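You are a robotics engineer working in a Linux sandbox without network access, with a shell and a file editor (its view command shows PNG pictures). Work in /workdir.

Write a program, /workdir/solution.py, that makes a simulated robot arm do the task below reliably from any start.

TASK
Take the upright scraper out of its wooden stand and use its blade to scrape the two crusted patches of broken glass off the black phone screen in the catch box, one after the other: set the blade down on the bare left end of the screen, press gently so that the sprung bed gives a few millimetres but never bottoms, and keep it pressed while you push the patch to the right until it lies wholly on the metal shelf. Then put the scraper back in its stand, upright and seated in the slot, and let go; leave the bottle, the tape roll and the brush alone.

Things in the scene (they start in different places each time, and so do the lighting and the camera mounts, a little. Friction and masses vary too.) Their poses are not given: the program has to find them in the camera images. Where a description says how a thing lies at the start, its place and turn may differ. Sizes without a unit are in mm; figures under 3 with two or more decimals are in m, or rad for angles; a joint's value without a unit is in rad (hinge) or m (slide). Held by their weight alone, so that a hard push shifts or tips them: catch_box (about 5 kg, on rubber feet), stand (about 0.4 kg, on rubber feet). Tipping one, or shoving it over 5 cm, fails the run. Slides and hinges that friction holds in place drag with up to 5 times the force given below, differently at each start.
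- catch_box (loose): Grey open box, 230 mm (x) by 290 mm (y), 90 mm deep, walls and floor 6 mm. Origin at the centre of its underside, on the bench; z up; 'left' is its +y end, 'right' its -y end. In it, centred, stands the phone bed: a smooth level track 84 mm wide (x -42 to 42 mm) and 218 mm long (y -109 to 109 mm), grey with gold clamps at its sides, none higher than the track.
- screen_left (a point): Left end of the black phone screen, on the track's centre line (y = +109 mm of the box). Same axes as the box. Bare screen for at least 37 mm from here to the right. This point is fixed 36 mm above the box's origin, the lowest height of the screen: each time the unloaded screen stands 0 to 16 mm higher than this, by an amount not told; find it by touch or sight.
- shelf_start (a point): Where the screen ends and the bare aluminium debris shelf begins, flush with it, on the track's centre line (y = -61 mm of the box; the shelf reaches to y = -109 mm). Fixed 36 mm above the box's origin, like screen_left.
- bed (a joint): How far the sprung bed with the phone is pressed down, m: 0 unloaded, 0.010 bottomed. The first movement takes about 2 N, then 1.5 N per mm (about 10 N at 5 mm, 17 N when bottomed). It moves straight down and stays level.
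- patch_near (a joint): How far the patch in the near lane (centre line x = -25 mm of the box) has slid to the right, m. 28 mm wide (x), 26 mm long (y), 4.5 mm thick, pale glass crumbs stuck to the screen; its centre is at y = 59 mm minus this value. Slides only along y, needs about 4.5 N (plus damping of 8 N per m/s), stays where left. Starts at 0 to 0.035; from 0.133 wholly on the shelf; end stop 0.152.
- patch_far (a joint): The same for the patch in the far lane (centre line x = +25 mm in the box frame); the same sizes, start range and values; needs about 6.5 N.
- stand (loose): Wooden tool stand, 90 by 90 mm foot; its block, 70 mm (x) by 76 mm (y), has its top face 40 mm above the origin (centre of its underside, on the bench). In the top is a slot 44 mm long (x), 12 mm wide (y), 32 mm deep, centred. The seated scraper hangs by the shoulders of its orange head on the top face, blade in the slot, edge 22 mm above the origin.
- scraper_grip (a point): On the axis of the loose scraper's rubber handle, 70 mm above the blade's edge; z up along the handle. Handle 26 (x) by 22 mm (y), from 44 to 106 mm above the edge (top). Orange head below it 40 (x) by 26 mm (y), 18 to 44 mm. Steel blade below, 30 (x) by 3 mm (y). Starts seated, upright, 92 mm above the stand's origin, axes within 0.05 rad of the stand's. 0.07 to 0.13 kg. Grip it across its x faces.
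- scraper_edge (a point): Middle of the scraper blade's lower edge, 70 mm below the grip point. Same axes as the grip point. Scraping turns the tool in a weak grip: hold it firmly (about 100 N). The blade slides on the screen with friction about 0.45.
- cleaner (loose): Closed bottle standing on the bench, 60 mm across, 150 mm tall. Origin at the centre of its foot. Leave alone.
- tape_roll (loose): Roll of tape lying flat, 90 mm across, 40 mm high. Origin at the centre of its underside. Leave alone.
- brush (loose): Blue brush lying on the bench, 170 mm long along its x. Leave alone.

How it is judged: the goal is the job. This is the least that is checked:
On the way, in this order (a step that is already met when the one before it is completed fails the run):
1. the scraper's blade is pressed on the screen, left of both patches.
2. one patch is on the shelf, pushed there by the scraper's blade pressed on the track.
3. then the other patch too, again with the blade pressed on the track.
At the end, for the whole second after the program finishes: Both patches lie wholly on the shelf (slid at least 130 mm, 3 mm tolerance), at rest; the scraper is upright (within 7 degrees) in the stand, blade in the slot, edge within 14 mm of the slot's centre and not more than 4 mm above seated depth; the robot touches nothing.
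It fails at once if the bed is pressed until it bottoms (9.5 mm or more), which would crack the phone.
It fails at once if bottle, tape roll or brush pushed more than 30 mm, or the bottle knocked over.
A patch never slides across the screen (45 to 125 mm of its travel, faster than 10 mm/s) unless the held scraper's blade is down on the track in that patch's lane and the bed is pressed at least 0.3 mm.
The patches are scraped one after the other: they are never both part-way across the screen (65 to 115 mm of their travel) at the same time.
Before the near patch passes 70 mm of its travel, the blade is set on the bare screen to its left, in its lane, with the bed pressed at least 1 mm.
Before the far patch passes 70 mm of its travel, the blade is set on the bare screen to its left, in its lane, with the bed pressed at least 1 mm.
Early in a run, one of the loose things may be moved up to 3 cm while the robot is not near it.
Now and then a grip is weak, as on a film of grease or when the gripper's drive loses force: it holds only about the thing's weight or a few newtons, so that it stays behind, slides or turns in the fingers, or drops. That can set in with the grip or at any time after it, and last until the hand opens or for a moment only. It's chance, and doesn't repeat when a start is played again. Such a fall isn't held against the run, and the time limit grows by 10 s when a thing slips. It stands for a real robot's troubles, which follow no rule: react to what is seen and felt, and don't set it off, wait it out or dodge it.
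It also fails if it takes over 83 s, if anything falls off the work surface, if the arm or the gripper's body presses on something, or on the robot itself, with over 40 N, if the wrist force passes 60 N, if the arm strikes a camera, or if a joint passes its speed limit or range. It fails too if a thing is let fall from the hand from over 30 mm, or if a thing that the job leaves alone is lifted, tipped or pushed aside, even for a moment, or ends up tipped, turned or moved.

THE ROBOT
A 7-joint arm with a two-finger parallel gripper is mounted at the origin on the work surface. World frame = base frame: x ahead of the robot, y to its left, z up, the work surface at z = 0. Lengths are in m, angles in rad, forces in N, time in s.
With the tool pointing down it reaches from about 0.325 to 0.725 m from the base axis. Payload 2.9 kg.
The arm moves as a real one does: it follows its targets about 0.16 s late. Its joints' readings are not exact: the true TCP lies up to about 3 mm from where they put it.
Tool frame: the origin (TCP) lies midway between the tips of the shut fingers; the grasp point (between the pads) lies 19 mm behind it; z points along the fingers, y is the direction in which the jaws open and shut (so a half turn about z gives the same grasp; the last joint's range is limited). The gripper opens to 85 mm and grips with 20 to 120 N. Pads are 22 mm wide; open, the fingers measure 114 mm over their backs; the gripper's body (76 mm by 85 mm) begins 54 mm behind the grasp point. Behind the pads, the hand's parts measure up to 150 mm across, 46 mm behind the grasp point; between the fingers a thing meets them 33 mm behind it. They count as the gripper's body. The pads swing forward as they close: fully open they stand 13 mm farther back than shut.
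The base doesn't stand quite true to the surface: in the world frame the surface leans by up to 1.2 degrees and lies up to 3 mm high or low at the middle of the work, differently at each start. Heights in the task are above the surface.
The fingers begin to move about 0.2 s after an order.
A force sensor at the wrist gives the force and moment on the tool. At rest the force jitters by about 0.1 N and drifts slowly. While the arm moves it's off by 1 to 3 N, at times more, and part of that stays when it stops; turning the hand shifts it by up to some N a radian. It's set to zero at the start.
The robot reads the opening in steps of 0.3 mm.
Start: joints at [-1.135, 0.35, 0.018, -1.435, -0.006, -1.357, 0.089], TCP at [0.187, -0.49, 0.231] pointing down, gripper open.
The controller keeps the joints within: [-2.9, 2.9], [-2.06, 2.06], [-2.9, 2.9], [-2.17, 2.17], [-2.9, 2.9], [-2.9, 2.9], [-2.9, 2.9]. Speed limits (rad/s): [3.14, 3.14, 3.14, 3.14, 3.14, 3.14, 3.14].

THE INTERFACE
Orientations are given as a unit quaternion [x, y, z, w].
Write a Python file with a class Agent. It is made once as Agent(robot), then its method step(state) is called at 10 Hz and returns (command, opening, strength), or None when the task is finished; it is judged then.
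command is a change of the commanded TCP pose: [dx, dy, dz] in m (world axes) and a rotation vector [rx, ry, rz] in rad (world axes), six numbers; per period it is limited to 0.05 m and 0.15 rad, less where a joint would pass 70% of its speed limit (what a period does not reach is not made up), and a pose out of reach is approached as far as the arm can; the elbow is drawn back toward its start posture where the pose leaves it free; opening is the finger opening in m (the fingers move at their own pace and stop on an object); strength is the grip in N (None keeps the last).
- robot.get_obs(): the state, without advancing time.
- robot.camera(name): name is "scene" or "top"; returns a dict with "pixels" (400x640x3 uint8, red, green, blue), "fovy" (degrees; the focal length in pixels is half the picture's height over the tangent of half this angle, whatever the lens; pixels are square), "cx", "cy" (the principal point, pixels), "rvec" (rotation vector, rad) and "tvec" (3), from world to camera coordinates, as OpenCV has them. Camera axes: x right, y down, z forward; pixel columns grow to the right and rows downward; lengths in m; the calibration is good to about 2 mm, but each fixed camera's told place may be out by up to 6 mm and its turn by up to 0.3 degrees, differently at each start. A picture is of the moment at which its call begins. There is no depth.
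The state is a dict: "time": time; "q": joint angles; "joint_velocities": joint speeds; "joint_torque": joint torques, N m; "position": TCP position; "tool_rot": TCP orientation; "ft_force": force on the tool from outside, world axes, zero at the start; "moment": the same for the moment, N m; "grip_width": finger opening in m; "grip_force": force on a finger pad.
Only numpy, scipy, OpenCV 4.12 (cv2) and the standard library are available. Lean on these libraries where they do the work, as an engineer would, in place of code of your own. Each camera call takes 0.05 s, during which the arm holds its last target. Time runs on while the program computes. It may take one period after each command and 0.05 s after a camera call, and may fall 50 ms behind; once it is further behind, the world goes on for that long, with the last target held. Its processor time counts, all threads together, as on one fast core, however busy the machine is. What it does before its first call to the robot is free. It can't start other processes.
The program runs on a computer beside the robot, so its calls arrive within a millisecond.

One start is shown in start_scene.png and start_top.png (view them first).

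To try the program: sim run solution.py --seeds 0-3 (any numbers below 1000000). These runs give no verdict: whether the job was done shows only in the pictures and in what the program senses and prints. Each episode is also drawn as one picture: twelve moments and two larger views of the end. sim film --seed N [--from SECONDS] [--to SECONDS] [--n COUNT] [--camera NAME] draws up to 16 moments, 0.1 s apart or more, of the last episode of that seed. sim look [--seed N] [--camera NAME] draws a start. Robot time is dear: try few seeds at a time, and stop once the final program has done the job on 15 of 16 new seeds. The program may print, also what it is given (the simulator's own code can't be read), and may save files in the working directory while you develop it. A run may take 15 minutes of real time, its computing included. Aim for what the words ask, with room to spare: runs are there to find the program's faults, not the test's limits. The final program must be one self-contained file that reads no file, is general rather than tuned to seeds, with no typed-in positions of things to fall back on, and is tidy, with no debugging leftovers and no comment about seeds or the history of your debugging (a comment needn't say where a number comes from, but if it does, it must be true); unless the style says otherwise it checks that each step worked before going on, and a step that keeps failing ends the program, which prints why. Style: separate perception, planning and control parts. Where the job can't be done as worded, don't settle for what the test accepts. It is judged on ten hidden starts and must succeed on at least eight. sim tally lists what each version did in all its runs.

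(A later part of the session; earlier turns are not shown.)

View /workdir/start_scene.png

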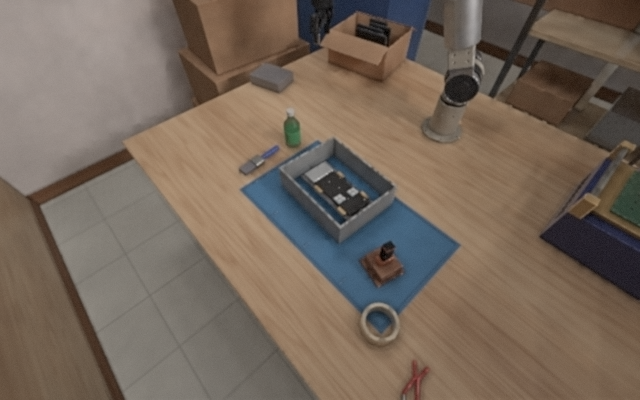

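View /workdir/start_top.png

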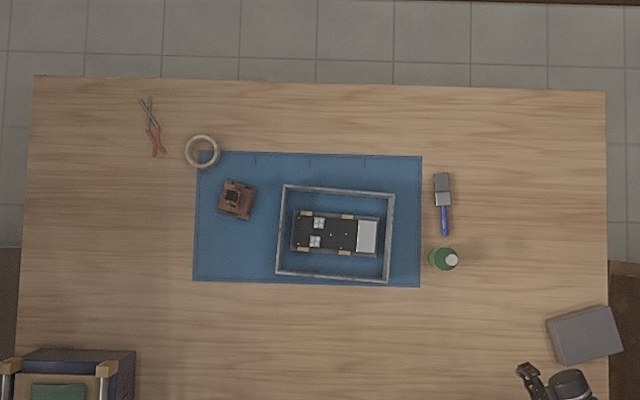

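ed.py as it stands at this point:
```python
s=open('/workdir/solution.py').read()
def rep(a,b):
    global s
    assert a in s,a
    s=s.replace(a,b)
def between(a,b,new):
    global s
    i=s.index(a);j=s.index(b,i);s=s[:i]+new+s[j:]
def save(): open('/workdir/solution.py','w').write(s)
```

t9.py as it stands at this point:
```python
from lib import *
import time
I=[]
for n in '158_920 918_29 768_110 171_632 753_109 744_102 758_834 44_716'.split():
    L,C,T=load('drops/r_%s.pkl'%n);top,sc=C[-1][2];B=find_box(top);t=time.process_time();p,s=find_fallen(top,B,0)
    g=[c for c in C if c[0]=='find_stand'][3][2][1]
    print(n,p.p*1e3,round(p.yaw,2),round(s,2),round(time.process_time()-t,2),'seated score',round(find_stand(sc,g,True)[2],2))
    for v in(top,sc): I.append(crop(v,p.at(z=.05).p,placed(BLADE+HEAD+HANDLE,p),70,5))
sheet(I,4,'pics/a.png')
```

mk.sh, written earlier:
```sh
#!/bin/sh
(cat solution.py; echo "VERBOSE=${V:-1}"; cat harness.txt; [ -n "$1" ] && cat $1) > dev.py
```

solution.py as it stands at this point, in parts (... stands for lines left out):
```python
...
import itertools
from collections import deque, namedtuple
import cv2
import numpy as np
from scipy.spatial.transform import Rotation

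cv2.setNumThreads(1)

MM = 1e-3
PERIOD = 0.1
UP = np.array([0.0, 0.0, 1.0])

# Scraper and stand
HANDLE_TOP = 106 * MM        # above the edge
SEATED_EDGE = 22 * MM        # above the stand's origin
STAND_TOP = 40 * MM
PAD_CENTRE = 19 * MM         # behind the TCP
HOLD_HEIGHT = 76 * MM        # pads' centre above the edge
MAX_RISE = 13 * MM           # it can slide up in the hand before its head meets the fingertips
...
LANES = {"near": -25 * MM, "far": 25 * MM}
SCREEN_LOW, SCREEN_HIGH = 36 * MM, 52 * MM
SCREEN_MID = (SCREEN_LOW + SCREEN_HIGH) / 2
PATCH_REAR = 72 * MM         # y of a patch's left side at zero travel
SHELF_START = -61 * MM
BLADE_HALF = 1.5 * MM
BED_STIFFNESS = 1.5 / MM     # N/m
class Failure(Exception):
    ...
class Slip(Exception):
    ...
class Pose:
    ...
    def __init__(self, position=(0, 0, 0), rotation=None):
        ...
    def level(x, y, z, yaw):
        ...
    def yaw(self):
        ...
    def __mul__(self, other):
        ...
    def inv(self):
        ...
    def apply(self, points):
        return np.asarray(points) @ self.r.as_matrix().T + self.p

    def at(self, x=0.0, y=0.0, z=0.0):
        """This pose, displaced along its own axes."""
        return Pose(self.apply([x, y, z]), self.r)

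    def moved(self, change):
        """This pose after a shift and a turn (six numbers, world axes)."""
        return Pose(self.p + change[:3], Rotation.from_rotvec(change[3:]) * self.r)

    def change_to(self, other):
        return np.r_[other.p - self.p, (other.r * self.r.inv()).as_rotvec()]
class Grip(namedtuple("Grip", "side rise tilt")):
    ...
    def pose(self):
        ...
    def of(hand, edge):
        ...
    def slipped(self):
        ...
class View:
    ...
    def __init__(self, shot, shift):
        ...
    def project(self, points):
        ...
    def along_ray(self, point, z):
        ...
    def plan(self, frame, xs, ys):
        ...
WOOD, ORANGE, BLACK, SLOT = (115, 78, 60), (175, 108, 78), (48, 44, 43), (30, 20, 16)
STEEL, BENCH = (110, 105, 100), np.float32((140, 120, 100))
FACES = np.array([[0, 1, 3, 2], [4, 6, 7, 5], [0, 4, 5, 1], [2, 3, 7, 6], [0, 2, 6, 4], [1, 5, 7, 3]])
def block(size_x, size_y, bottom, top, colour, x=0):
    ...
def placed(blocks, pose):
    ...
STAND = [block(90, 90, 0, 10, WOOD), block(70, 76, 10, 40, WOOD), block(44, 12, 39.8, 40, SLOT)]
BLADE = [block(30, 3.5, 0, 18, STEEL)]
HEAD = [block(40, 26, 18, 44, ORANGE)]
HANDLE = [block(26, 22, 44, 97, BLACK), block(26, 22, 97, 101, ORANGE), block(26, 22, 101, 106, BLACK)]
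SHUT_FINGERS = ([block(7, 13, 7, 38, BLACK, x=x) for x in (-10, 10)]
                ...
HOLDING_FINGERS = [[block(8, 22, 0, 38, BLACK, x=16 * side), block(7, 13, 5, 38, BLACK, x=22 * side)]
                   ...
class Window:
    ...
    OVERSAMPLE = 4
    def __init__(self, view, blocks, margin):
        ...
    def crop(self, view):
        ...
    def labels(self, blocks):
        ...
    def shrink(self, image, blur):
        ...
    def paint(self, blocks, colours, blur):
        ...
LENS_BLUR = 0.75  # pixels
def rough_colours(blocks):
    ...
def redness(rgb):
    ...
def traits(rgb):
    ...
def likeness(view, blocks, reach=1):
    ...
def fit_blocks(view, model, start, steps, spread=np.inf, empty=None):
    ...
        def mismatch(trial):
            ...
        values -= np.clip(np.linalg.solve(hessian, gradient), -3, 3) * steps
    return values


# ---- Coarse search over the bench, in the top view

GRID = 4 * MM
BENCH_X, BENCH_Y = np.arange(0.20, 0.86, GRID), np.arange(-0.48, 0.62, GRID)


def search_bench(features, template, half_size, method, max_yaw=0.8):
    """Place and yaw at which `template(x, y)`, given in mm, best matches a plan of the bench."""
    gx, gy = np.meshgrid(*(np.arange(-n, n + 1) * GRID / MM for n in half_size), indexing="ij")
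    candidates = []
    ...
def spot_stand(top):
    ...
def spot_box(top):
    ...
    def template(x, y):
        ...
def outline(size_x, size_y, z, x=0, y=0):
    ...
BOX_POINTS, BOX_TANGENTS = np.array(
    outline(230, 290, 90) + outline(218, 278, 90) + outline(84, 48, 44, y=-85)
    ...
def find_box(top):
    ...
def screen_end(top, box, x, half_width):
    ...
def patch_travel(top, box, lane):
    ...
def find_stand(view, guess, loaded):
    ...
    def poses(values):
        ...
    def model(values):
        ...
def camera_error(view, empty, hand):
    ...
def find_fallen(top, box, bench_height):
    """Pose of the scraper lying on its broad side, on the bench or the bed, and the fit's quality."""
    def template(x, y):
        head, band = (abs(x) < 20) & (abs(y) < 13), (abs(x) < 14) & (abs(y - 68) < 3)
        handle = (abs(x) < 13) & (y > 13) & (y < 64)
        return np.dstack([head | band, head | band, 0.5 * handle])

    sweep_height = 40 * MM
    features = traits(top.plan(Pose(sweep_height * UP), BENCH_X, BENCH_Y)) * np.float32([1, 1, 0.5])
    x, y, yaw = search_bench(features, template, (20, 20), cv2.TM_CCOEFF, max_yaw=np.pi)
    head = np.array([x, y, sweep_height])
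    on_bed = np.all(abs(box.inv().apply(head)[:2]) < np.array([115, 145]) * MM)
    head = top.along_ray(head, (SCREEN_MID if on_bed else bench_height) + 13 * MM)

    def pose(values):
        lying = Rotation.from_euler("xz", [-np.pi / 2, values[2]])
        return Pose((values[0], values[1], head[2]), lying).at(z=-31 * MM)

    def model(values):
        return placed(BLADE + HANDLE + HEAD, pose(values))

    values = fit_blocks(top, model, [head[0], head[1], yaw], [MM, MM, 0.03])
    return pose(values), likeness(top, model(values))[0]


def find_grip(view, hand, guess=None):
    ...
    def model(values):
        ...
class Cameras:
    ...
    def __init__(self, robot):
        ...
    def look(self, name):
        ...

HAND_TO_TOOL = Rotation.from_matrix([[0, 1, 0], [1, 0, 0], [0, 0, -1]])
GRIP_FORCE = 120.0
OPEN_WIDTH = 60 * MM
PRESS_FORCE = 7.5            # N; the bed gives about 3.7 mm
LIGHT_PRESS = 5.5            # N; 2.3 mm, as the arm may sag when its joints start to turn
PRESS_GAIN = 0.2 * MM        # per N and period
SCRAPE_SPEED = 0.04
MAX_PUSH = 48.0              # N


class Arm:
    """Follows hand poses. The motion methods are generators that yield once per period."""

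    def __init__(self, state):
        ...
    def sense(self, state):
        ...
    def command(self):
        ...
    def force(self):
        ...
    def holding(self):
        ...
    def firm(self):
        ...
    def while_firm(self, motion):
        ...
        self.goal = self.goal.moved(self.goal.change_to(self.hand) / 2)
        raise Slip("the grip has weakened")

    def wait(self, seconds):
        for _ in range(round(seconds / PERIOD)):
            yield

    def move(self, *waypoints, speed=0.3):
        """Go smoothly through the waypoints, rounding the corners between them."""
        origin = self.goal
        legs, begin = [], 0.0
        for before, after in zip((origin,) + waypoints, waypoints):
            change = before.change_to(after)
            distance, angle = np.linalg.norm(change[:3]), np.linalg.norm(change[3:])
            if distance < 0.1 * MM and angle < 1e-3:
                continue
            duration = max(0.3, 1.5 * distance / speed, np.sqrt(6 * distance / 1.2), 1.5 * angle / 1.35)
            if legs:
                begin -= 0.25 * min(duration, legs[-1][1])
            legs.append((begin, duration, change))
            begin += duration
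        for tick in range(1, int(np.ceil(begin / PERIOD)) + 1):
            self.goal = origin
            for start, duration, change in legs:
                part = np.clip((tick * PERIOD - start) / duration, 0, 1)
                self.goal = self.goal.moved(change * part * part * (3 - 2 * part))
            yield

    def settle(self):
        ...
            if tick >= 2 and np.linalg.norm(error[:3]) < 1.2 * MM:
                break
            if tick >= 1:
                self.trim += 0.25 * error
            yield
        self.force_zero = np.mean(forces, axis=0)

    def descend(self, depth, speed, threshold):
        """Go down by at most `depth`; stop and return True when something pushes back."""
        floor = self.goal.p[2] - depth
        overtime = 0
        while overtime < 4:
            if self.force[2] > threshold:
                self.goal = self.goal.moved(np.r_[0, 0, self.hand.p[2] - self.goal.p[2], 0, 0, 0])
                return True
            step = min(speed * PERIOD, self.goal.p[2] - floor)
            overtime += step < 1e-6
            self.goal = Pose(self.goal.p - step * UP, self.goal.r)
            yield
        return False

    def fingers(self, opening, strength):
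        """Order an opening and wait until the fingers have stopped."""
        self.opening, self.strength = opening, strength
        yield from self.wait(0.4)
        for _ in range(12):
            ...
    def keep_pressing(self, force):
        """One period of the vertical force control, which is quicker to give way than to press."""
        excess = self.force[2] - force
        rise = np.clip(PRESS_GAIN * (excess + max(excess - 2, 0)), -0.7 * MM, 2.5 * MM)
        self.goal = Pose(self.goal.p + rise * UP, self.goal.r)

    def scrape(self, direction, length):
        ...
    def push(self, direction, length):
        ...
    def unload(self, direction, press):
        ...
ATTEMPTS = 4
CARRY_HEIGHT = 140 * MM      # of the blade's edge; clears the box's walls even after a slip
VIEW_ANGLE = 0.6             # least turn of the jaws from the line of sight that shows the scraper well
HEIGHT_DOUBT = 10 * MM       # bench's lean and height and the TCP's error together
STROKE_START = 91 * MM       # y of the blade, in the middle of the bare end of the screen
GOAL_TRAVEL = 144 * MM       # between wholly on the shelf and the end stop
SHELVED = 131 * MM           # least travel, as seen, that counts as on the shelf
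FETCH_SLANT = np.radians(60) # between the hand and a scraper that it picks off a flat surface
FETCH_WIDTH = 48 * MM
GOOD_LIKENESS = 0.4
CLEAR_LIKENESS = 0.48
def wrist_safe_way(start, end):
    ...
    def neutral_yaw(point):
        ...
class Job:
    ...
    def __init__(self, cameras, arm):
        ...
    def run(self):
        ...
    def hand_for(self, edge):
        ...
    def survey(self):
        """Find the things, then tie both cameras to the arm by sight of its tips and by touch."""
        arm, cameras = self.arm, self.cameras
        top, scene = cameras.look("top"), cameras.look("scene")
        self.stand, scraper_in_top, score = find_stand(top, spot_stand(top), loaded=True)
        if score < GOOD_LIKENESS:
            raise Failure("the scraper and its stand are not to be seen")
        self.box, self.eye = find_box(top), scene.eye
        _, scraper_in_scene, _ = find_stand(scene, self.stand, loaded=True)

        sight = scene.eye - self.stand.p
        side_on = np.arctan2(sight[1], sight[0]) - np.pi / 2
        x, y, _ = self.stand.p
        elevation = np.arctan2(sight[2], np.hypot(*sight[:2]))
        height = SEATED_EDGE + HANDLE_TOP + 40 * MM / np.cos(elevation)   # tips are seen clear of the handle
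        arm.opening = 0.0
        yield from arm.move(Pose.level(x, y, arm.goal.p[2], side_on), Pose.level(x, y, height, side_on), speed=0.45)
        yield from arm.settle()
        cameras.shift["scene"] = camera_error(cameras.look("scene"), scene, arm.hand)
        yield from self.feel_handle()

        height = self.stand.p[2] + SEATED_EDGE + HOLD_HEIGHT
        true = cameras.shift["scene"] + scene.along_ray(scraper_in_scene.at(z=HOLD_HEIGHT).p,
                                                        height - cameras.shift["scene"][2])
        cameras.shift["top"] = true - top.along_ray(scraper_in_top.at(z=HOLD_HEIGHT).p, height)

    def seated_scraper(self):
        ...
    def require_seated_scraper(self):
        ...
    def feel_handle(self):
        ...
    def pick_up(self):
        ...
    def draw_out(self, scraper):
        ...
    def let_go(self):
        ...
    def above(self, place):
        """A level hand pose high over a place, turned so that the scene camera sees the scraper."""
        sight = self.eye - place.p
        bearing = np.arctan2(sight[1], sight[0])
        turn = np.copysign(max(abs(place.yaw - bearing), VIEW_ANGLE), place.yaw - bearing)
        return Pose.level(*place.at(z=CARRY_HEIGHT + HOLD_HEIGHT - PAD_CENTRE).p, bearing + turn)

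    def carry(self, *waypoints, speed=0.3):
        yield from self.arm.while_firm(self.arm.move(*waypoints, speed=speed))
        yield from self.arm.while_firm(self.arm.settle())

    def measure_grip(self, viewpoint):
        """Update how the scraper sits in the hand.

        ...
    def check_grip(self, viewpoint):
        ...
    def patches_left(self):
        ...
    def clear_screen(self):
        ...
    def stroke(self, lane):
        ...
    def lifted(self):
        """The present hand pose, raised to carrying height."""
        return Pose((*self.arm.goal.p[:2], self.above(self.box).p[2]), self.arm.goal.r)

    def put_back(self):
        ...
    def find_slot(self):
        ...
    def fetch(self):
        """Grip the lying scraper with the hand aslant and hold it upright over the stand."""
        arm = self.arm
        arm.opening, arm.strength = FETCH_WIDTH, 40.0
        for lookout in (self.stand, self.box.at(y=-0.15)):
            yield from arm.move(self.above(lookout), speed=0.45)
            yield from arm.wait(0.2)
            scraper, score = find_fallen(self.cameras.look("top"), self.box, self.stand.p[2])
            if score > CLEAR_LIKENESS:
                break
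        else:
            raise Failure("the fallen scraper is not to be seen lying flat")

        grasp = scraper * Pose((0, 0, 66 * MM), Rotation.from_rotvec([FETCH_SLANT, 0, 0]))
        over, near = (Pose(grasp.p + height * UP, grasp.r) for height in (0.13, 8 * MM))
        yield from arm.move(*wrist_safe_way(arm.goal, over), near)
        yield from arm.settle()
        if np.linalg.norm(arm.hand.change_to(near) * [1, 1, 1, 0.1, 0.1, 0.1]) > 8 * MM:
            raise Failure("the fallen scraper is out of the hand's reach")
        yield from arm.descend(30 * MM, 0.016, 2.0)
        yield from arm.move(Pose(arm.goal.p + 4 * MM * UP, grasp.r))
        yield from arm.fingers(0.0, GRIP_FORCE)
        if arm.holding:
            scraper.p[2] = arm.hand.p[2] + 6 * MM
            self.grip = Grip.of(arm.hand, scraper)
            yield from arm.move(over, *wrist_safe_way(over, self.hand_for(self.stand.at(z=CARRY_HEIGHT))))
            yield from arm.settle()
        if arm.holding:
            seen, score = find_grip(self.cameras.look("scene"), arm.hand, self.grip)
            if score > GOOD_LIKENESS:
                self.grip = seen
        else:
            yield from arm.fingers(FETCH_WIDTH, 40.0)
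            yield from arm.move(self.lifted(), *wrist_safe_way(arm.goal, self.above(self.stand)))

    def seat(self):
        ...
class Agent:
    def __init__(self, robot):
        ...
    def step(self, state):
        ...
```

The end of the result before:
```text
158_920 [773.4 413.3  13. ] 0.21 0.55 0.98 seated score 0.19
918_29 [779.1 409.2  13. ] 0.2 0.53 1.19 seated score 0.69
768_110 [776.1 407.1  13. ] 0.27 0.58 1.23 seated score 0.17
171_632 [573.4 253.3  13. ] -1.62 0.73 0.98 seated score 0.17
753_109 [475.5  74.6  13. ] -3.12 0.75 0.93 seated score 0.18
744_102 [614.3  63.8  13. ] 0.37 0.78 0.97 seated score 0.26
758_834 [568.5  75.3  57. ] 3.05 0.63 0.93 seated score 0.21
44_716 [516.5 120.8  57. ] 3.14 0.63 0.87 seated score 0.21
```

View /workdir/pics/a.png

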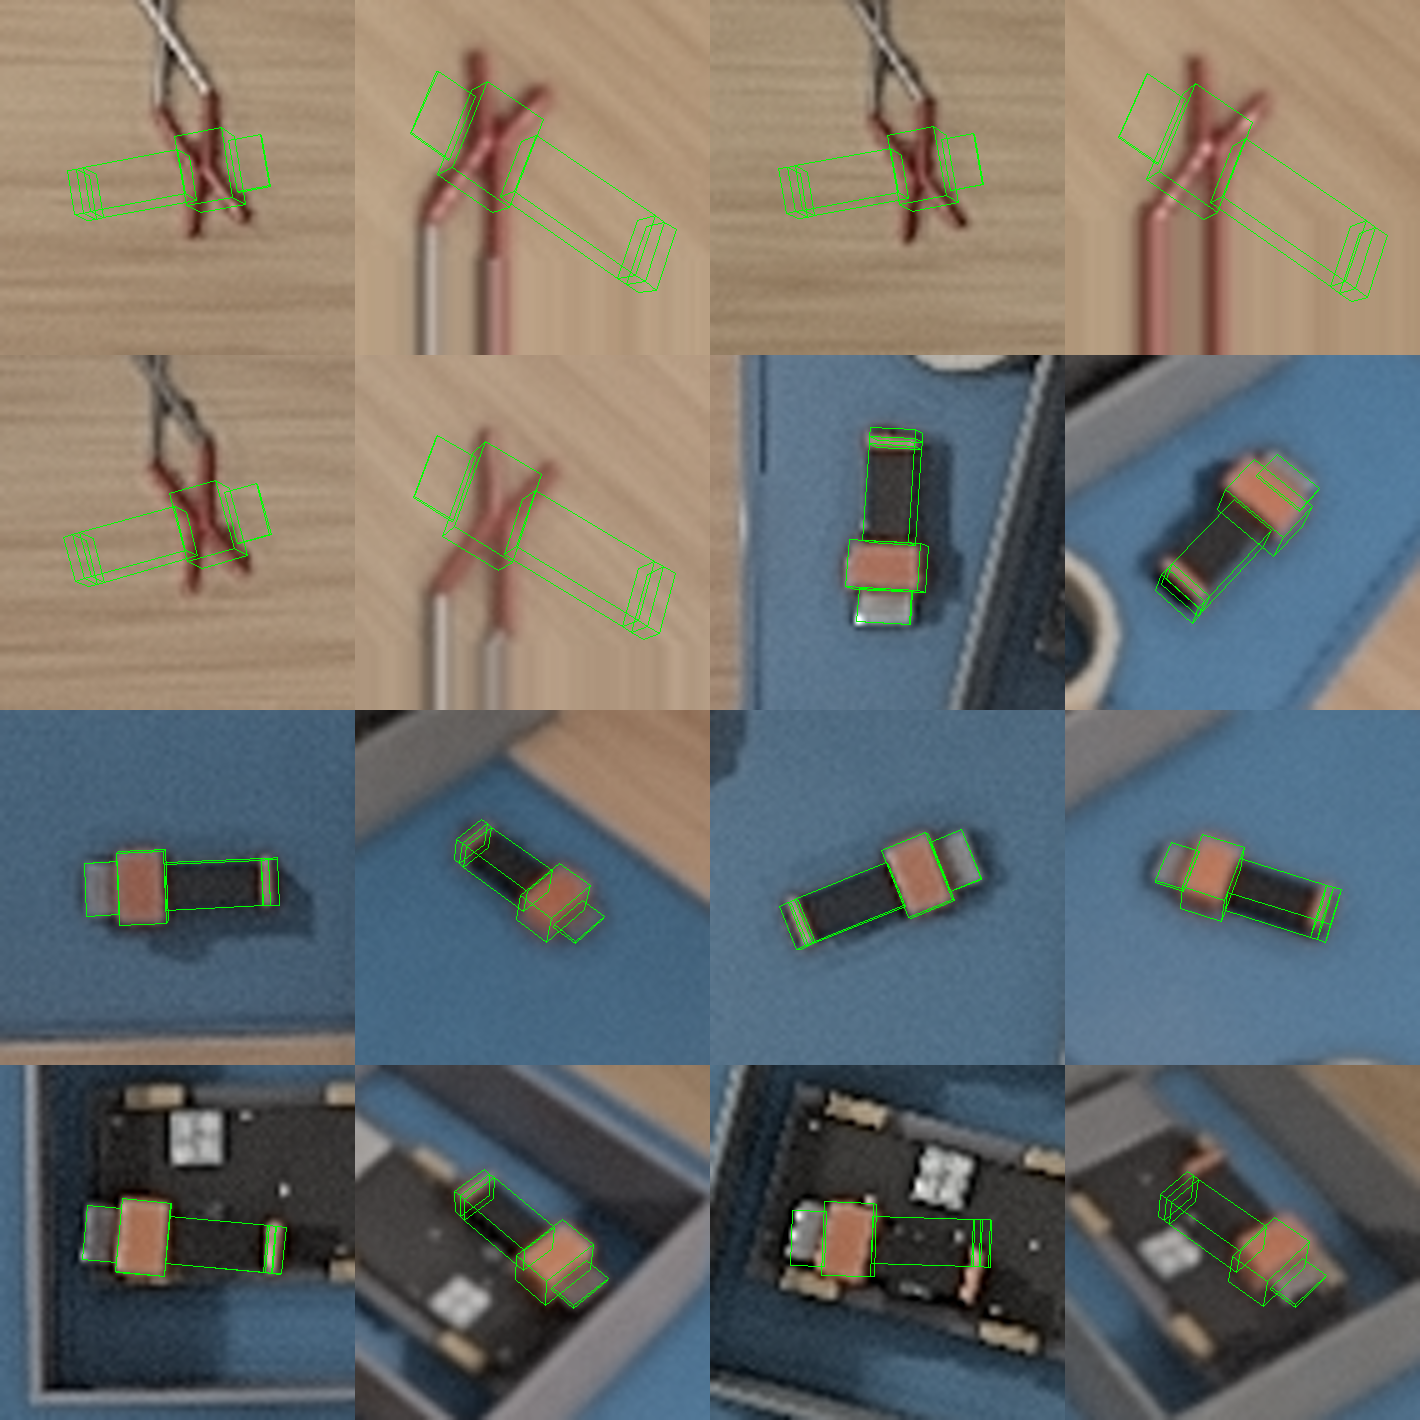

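```bash
cd /workdir; python3 - <<'E'
from ed import *
rep("return np.dstack([head | band, head | band, 0.5 * handle])","return np.dstack([head + 3 * band, head + 3 * band, 0.5 * handle - 2 * band])")
rep("""    x, y, yaw = search_bench(features, template, (20, 20)""","""    features[np.hypot(BENCH_X[:, None], BENCH_Y) > REACH + 50 * MM] = 0
    x, y, yaw = search_bench(features, template, (20, 20)""")
rep("UP = np.array","REACH = 0.725\nUP = np.array")
rep("np.arange(-0.48, 0.62, GRID)","np.arange(-0.48, 0.66, GRID)")
save()
E
python3 t9.py
cat > inj3.txt <<'E'
_I=dict(on=None,n=0)
_D={'918_29':17,'171_632':26,'753_109':31,'744_102':36,'758_834':42,'44_716':50,'768_110':145}
def inject(s,st,r):
    _I['n']+= st['grip_force']>100
    if _I['on'] is None and _I['n']>=_D[s.name]:
        _I['on']=st['time'];_say('scrape: INJECT')
    if _I['on'] is not None and st['time']<_I['on']+1.5: return r[0],.0265,20
    return r
E
./mk.sh inj3.txt; sim run dev.py --seeds 19,25,20 | grep -v "patch_travel\|find_box"
```

```text
158_920 [463.8 387.4  13. ] -0.15 0.72 0.84 seated score 0.19
918_29 [532.  317.5  13. ] -3.11 0.27 0.87 seated score 0.69
768_110 [522.  321.9  13. ] 2.44 0.24 0.92 seated score 0.17
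171_632 [573.4 253.3  13. ] -1.62 0.73 1.19 seated score 0.17
753_109 [475.5  74.6  13. ] -3.12 0.75 1.19 seated score 0.18
744_102 [614.3  63.8  13. ] 0.37 0.78 1.05 seated score 0.26
758_834 [568.6  75.4  57. ] 3.05 0.63 1.17 seated score 0.21
44_716 [522. 120.  57.] 2.91 0.64 1.2 seated score 0.21
seed 19: ran (21.51 s, 0.71 s of it while the program computed)
  peaks (forces smoothed over 0.04 s; joint_speed as a share of its limit): {'wrist_N': 33.53, 'joint_speed': 0.68}
  printed:
    the grip has weakened; seating the scraper to grip it anew
    the scraper has fallen; fetching it
    giving up: the fallen scraper is out of the hand's reach
    name 171_632 shifts {'scene': array([ 4.1, -1.5, -4. ]), 'top': array([-1.3, -1.5, -0. ])}
      0.0 find_stand [401.3 259.8   0. ] yaw 1.9 [399.1 257.2  22. ] yaw 1.9 0.5989
      0.0 find_stand [394.4 257.1   0. ] yaw 2.4 [390.6 256.8  22. ] yaw 2.4 0.7843
      4.3 camera_error [ 4.1 -1.5 -4. ]
      4.3 find_stand [401.7 256.5   0. ] yaw 2.3 [398.7 256.   22. ] yaw 2.3 0.7833
      8.0 descend -> True hand [399.6 256.8 127.4] F [-0.8 -0.1  8. ]
      8.7 find_stand [401.3 256.5  -0.6] yaw 2.3 [397.  255.7  21.4] yaw 2.3 0.7893
     11.2 descend -> False hand [397.2 256.   78.5] F [ 0.  -0.2  0.1]
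     13.8 find_grip Grip(-0.2,-1.5,0.2deg) 0.6738
     14.4 scrape: INJECT
     14.7 scrape: WEAK 0 z 200 tag 
     16.3 find_stand [400.8 256.6  -0.6] yaw 2.6 [393.6 256.2  21.4] yaw 2.6 0.1697
     16.6 find_fallen [558.  249.2  12.4] yaw -83.2 0.7395
seed 25: ran (79.25 s, 2.25 s of it while the program computed)
  peaks (forces smoothed over 0.04 s; joint_speed as a share of its limit): {'wrist_N': 15.9, 'joint_speed': 0.63}
  printed:
    the grip has weakened; seating the scraper to grip it anew
    the scraper has fallen; fetching it
    done: both patches are on the shelf and the scraper is back in its stand
    name 753_109 shifts {'scene': array([ 1.8,  3.5, -1.9]), 'top': array([6.6, 3.3, 0. ])}
      0.0 find_stand [507.9 326.9   0. ] yaw 17.1 [505.2 324.8  22. ] yaw 17.1 0.5341
      0.0 find_stand [512.7 326.9   0. ] yaw 16.4 [509.4 324.8  22. ] yaw 16.4 0.7461
      4.6 camera_error [ 1.8  3.5 -1.9]
      4.6 find_stand [515.9 330.6   0. ] yaw 16.4 [512.2 328.6  22. ] yaw 16.4 0.7390
      8.8 descend -> True hand [513.3 329.4 126.7] F [-1.2 -0.8  6.3]
      9.5 find_stand [515.  330.5  -1.3] yaw 16.5 [511.9 328.3  20.7] yaw 16.5 0.7424
     12.1 descend -> False hand [512.2 328.5  77.9] F [ 0.2  0.  -0.1]
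     14.7 find_grip Grip(0.2,-0.8,0.9deg) 0.6694
     15.9 scrape: INJECT
     16.2 scrape: WEAK 0 z 199 tag 
     18.2 find_stand [514.6 330.7  -1.3] yaw 15.4 [507.1 327.7  20.7] yaw 15.4 0.1620
     18.5 find_fallen [468.6  61.9  11.7] yaw 137.6 0.7648
     25.5 descend -> True hand [424.4  13.2   4.5] F [-1.1 -1.1  3.5]
     31.7 find_grip Grip(3.8,-7.9,-61.0deg) 0.6727
     31.7 find_stand [515.  330.7  -1.3] yaw 16.2 [515.  330.7  20.7] yaw 16.2 0.6040
     35.1 descend -> True hand [512.8 338.9  88.3] F [ 0.7 -1.6  8.6]
     37.5 find_stand [515.1 330.4  -1.3] yaw 16.5 [513.9 330.8  20.7] yaw 16.5 0.7389
     37.5 find_stand [515.  330.5  -1.3] yaw 16.6 [513.8 330.7  20.7] yaw 16.6 0.7280
     40.2 descend -> False hand [513.7 330.9  77.6] F [-0.2  0.5  0. ]
     42.8 find_grip Grip(0.3,-1.7,1.2deg) 0.6807
     45.8 find_grip Grip(0.1,-3.8,1.4deg) 0.6966
     49.3 descend -> True hand [ 424.5 -132.8  101.5] F [-0.4  0.3  3.4]
     55.3 scrape -> None maxFz 9.3 minFz 4.1 maxFxy 14.4 t 6.0
     57.8 find_grip Grip(0.0,-4.2,1.1deg) 0.6752
     60.7 descend -> True hand [ 474.6 -136.4  100.3] F [-0.2  0.6  3.3]
     67.0 scrape -> None maxFz 9.0 minFz 6.0 maxFxy 14.2 t 6.3
     69.3 find_grip Grip(0.1,-3.9,1.1deg) 0.6781
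     72.3 find_grip Grip(0.3,-1.8,1.3deg) 0.6822
     72.3 find_stand [515.  330.7  -1.3] yaw 16.2 [515.  330.7  20.7] yaw 16.2 0.5921
     76.0 descend -> True hand [514.9 330.7  77.7] F [-1.4 -0.7  5.1]
     77.7 find_stand [515.1 330.4  -1.3] yaw 16.6 [515.2 331.3  20.7] yaw 16.6 0.7220
seed 20: stopped at 83.00 s: out of time (83.0 s, 2.16 s of it while the program computed)
  peaks (forces smoothed over 0.04 s; joint_speed as a share of its limit): {'wrist_N': 17.2, 'joint_speed': 0.42}
  printed:
    the grip has weakened; seating the scraper to grip it anew
    the scraper has fallen; fetching it
    the scraper did not come along; gripping again
seed 19 drawn, picture: /workdir/pics/film_63_19.png
seed 20 drawn, picture: /workdir/pics/film_63_20.png
seed 25 drawn, picture: /workdir/pics/film_63_25.png
3 run
```

```bash
cd /workdir; python3 - <<'E'
from ed import *
between("        over, near = (Pose","        yield from arm.move(Pose(arm.goal.p + 4",'''        over = Pose(np.r_[grasp.p[:2], 0.17], grasp.r)
        near = Pose(np.r_[grasp.p[:2], max(grasp.p[2] + 25 * MM, 75 * MM)], grasp.r)
        yield from arm.move(*wrist_safe_way(arm.goal, over), near)
        yield from arm.settle()
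        if np.linalg.norm(arm.hand.change_to(near) * [1, 1, 1, 0.1, 0.1, 0.1]) > 8 * MM:
            raise Failure("the fallen scraper is out of the hand's reach")
        if (yield from arm.descend(near.p[2] - grasp.p[2] - 10 * MM, 0.04, 4.0, linger=0)):
            yield from arm.move(over)
            raise Failure("there is no room for the hand around the fallen scraper")
        yield from arm.descend(30 * MM, 0.016, 2.0)
''')
rep('''    def descend(self, depth, speed, threshold):
        """Go down by at most `depth`; stop and return True when something pushes back."""
        floor = self.goal.p[2] - depth
        overtime = 0
        while overtime < 4:
            if self.force[2] > threshold:
                self.goal = self.goal.moved(np.r_[0, 0, self.hand.p[2] - self.goal.p[2], 0, 0, 0])
                return True
            step = min(speed * PERIOD, self.goal.p[2] - floor)
            overtime += step < 1e-6
            self.goal = Pose(self.goal.p - step * UP, self.goal.r)
            yield
        return False
''','''    def descend(self, depth, speed, threshold, linger=0.4):
        """Go down by at most `depth`; stop and return True when something pushes back."""
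        floor = self.goal.p[2] - depth
        for _ in range(int(np.ceil((depth / speed + linger) / PERIOD))):
            if self.force[2] > threshold:
                self.goal = self.goal.with_height(self.hand.p[2])
                return True
            self.goal = self.goal.with_height(max(self.goal.p[2] - speed * PERIOD, floor))
            yield
        return False
''')
rep('''    def moved(self, change):''','''    def with_height(self, z):
        return Pose((self.p[0], self.p[1], z), self.r)

    def moved(self, change):''')
rep("Pose(np.r_[grasp.p[:2], 0.17], grasp.r)","grasp.with_height(0.17)")
rep("Pose(np.r_[grasp.p[:2], max(grasp.p[2] + 25 * MM, 75 * MM)], grasp.r)","grasp.with_height(max(grasp.p[2] + 25 * MM, 75 * MM))   # the hand is still above the box's walls")
rep("Pose(arm.goal.p + 4 * MM * UP, grasp.r)","grasp.with_height(arm.goal.p[2] + 4 * MM)")
rep("Pose((*self.arm.goal.p[:2], self.above(self.box).p[2]), self.arm.goal.r)","self.arm.goal.with_height(self.above(self.box).p[2])")
rep("self.goal = Pose(self.goal.p + rise * UP, self.goal.r)","self.goal = self.goal.with_height(self.goal.p[2] + rise)")
rep("SCRAPE_SPEED = 0.04","SCRAPE_SPEED = 0.048")
rep("def move(self, *waypoints, speed=0.3)","def move(self, *waypoints, speed=0.4)")
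rep("""    def carry(self, *waypoints, speed=0.3):
        yield from self.arm.while_firm(self.arm.move(*waypoints, speed=speed))""","""    def carry(self, *waypoints):
        yield from self.arm.while_firm(self.arm.move(*waypoints))""")
rep(", side_on), speed=0.45)",", side_on))")
rep("self.above(lookout), speed=0.45)","self.above(lookout))")
rep("speed=0.4):","speed=0.45):")
save()
E
sed -i "s/st\['time'\]>92/st['time']>(82.3 if 'inject' in globals() else 200)/" harness.txt
./mk.sh inj3.txt; sim run dev.py --seeds 20,22,23 | grep -v "patch_travel\|find_box"
```

```text
seed 20: ran (50.46 s, 1.56 s of it while the program computed)
  peaks (forces smoothed over 0.04 s; joint_speed as a share of its limit): {'wrist_N': 14.16, 'joint_speed': 0.44}
  printed:
    the grip has weakened; seating the scraper to grip it anew
    the scraper has fallen; fetching it
    the scraper has fallen; fetching it
    the scraper has fallen; fetching it
    the scraper has fallen; fetching it
    giving up: there is no room for the hand around the fallen scraper
    name 758_834 shifts {'scene': array([ 1.8,  4.3, -2.6]), 'top': array([ 5. ,  7.5, -0. ])}
      0.0 find_stand [470.5 214.1   0. ] yaw 27.7 [471.3 214.   22. ] yaw 27.7 0.4821
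      0.0 find_stand [476.7 217.8   0. ] yaw 27.6 [475.8 218.3  22. ] yaw 27.6 0.7455
      4.3 camera_error [ 1.8  4.3 -2.6]
      4.3 find_stand [480.4 222.5   0. ] yaw 27.6 [479.6 223.   22. ] yaw 27.6 0.7483
      8.6 descend -> True hand [480.2 223.9 123.3] F [-0.  -0.1  4.4]
      9.3 find_stand [477.3 221.7  -4.7] yaw 27.7 [475.2 221.7  17.3] yaw 27.7 0.7425
     11.8 descend -> False hand [475.3 221.8  74.3] F [0.2 0.1 0.1]
     14.3 find_grip Grip(0.3,-3.5,1.3deg) 0.6732
     16.6 scrape: INJECT
     16.9 scrape: WEAK 0 z 194 tag settle
     19.3 find_stand [476.7 221.5  -4.7] yaw 27.0 [481.2 222.2  17.3] yaw 27.0 0.2144
     19.6 find_fallen [591.5 160.2   8.3] yaw -7.3 0.7955
     24.1 descend -> False hand [599.5 225.   22.5] F [-1.2 -0.7  3. ]
     24.1 descend -> True hand [599.5 225.   22.5] F [-1.2 -0.7  3. ]
     27.8 find_stand [476.6 221.4  -4.7] yaw 27.1 [481.7 222.7  17.3] yaw 27.1 0.2211
     28.1 find_fallen [591.5 160.2   8.3] yaw -7.3 0.7964
     32.3 descend -> False hand [599.5 225.3  21.8] F [-0.1  0.1  1. ]
     32.4 descend -> True hand [599.9 225.   20.4] F [-0.5 -0.3  2.7]
     36.1 find_stand [476.6 221.4  -4.7] yaw 27.1 [482.3 222.9  17.3] yaw 27.1 0.2282
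     36.4 find_fallen [591.4 160.2   8.3] yaw -7.4 0.7951
     40.5 descend -> False hand [599.6 225.4  21.4] F [ 0.1 -0.1  0. ]
     40.7 descend -> True hand [599.9 225.1  18.4] F [-1.  -0.3  3. ]
     44.4 find_stand [472.7 220.7  -4.7] yaw 27.0 [475.7 221.   17.3] yaw 27.0 0.1955
     44.6 find_fallen [573.8 160.6   8.3] yaw 24.4 0.7166
     48.2 descend -> True hand [546.4 220.6  27.8] F [-1.5  2.  13.4]
seed 22: ran (33.37 s, 1.32 s of it while the program computed)
  peaks (forces smoothed over 0.04 s; joint_speed as a share of its limit): {'wrist_N': 17.07, 'joint_speed': 0.42}
  printed:
    the grip has weakened; seating the scraper to grip it anew
    the scraper has fallen; fetching it
    giving up: the fallen scraper is not to be seen lying flat
    name 768_110 shifts {'scene': array([ 4.7, -2.2, -3.7]), 'top': array([4.7, 3.1, 0. ])}
      0.0 find_stand [483.8 263.9   0. ] yaw 19.2 [482.2 262.6  22. ] yaw 19.2 0.5034
      0.0 find_stand [482.3 270.    0. ] yaw 17.6 [481.7 268.4  22. ] yaw 17.6 0.5784
      4.0 camera_error [ 4.7 -2.2 -3.7]
      4.0 find_stand [489.5 268.4   0. ] yaw 17.9 [489.3 266.6  22. ] yaw 17.9 0.5768
      8.2 descend -> True hand [489.7 269.1 124.9] F [ 0.2 -0.4  3.4]
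      8.9 find_stand [487.5 268.1  -3.1] yaw 17.9 [483.8 265.4  18.9] yaw 17.9 0.5770
     11.5 descend -> False hand [484.1 265.7  76.2] F [-0.  -0.  -0.2]
     14.1 find_grip Grip(0.1,-1.9,2.0deg) 0.6048
     15.8 find_grip Grip(-0.3,-3.4,0.9deg) 0.4967
     19.7 descend -> True hand [626.8  36.1  96.5] F [-0.7  0.4  3.4]
     25.3 scrape -> None maxFz 9.5 minFz 5.0 maxFxy 15.6 t 5.6
     27.0 scrape: INJECT
     27.3 scrape: WEAK 0 z 198 tag settle
     29.1 find_stand [487.3 267.8  -3.1] yaw 18.9 [488.  268.2  18.9] yaw 18.9 0.1755
     29.4 find_fallen [520.9 309.7   9.9] yaw 145.9 0.0269
     31.6 find_fallen [521.5 322.8   9.9] yaw 141.3 0.2483
seed 23: ran (66.06 s, 1.76 s of it while the program computed)
  peaks (forces smoothed over 0.04 s; joint_speed as a share of its limit): {'wrist_N': 16.21, 'joint_speed': 0.4}
  printed:
    the grip has weakened; seating the scraper to grip it anew
    the scraper did not come along; gripping again
    done: both patches are on the shelf and the scraper is back in its stand
    name 918_29 shifts {'scene': array([ 4.1, -1.5, -3.1]), 'top': array([2.2, 5.6, 0. ])}
      0.0 find_stand [526.1 278.7   0. ] yaw -15.9 [526.5 278.9  22. ] yaw -15.9 0.5132
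      0.0 find_stand [522.6 285.8   0. ] yaw -17.1 [523.9 286.2  22. ] yaw -17.1 0.6935
      4.2 camera_error [ 4.1 -1.5 -3.1]
      4.2 find_stand [528.6 284.9   0. ] yaw -17.6 [530.2 285.2  22. ] yaw -17.6 0.6844
      7.5 descend -> True hand [530.6 285.8 125.8] F [ 0.2 -0.3  2.5]
      8.2 find_stand [527.3 284.4  -2.2] yaw -17.3 [527.9 284.7  19.8] yaw -17.3 0.6835
     10.8 descend -> False hand [527.9 285.   77.2] F [-0.2  0.1  0.1]
     12.9 scrape: WEAK 14 z 186 tag 
     14.5 find_grip Grip(-0.1,3.6,0.3deg) 0.5443
     14.5 find_stand [527.5 285.1  -2.2] yaw -17.2 [527.5 285.1  19.8] yaw -17.2 0.5078
     18.6 descend -> True hand [527.4 285.2  76.1] F [-0.3  0.   2.1]
     20.3 find_stand [527.4 284.4  -2.2] yaw -17.1 [528.3 284.7  19.8] yaw -17.1 0.6971
     20.3 find_stand [527.4 284.5  -2.2] yaw -17.2 [528.4 284.8  19.8] yaw -17.2 0.6991
     23.3 descend -> False hand [528.4 284.8  77.3] F [-0.1  0.  -0.2]
     23.8 scrape: INJECT
     24.1 scrape: WEAK 0 z 77 tag 
     25.7 find_stand [527.4 284.4  -2.2] yaw -17.2 [528.1 284.   19.8] yaw -17.2 0.6758
     28.2 descend -> False hand [528.1 284.   77.1] F [-0.  -0.1 -0.2]
     30.9 find_grip Grip(-0.1,1.8,0.3deg) 0.5304
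     33.4 find_grip Grip(-0.0,2.6,0.3deg) 0.6006
     37.4 descend -> True hand [579.2  87.6  93.8] F [-0.5  0.4  3.6]
     43.1 scrape -> None maxFz 9.5 minFz 6.0 maxFxy 14.5 t 5.7
     45.9 find_grip Grip(-0.1,2.2,0.1deg) 0.5800
     48.8 descend -> True hand [627.9  74.7  94.6] F [-0.8  0.   2.5]
     54.8 scrape -> None maxFz 10.0 minFz 6.3 maxFxy 14.6 t 6.0
     57.5 find_grip Grip(-0.1,1.4,-0.4deg) 0.5954
     59.3 find_grip Grip(-0.1,2.1,0.3deg) 0.5403
     59.3 find_stand [527.5 285.1  -2.2] yaw -17.1 [527.5 285.1  19.8] yaw -17.1 0.5199
     62.9 descend -> True hand [527.3 285.8  77.2] F [-1.4 -0.   7.6]
     64.6 find_stand [527.3 284.4  -2.2] yaw -17.4 [528.6 286.1  19.8] yaw -17.4 0.6985
seed 20 drawn, picture: /workdir/pics/film_66_20.png
seed 22 drawn, picture: /workdir/pics/film_66_22.png
seed 23 drawn, picture: /workdir/pics/film_66_23.png
3 run
```

View /workdir/pics/film_66_20.png

View /workdir/pics/film_66_22.png

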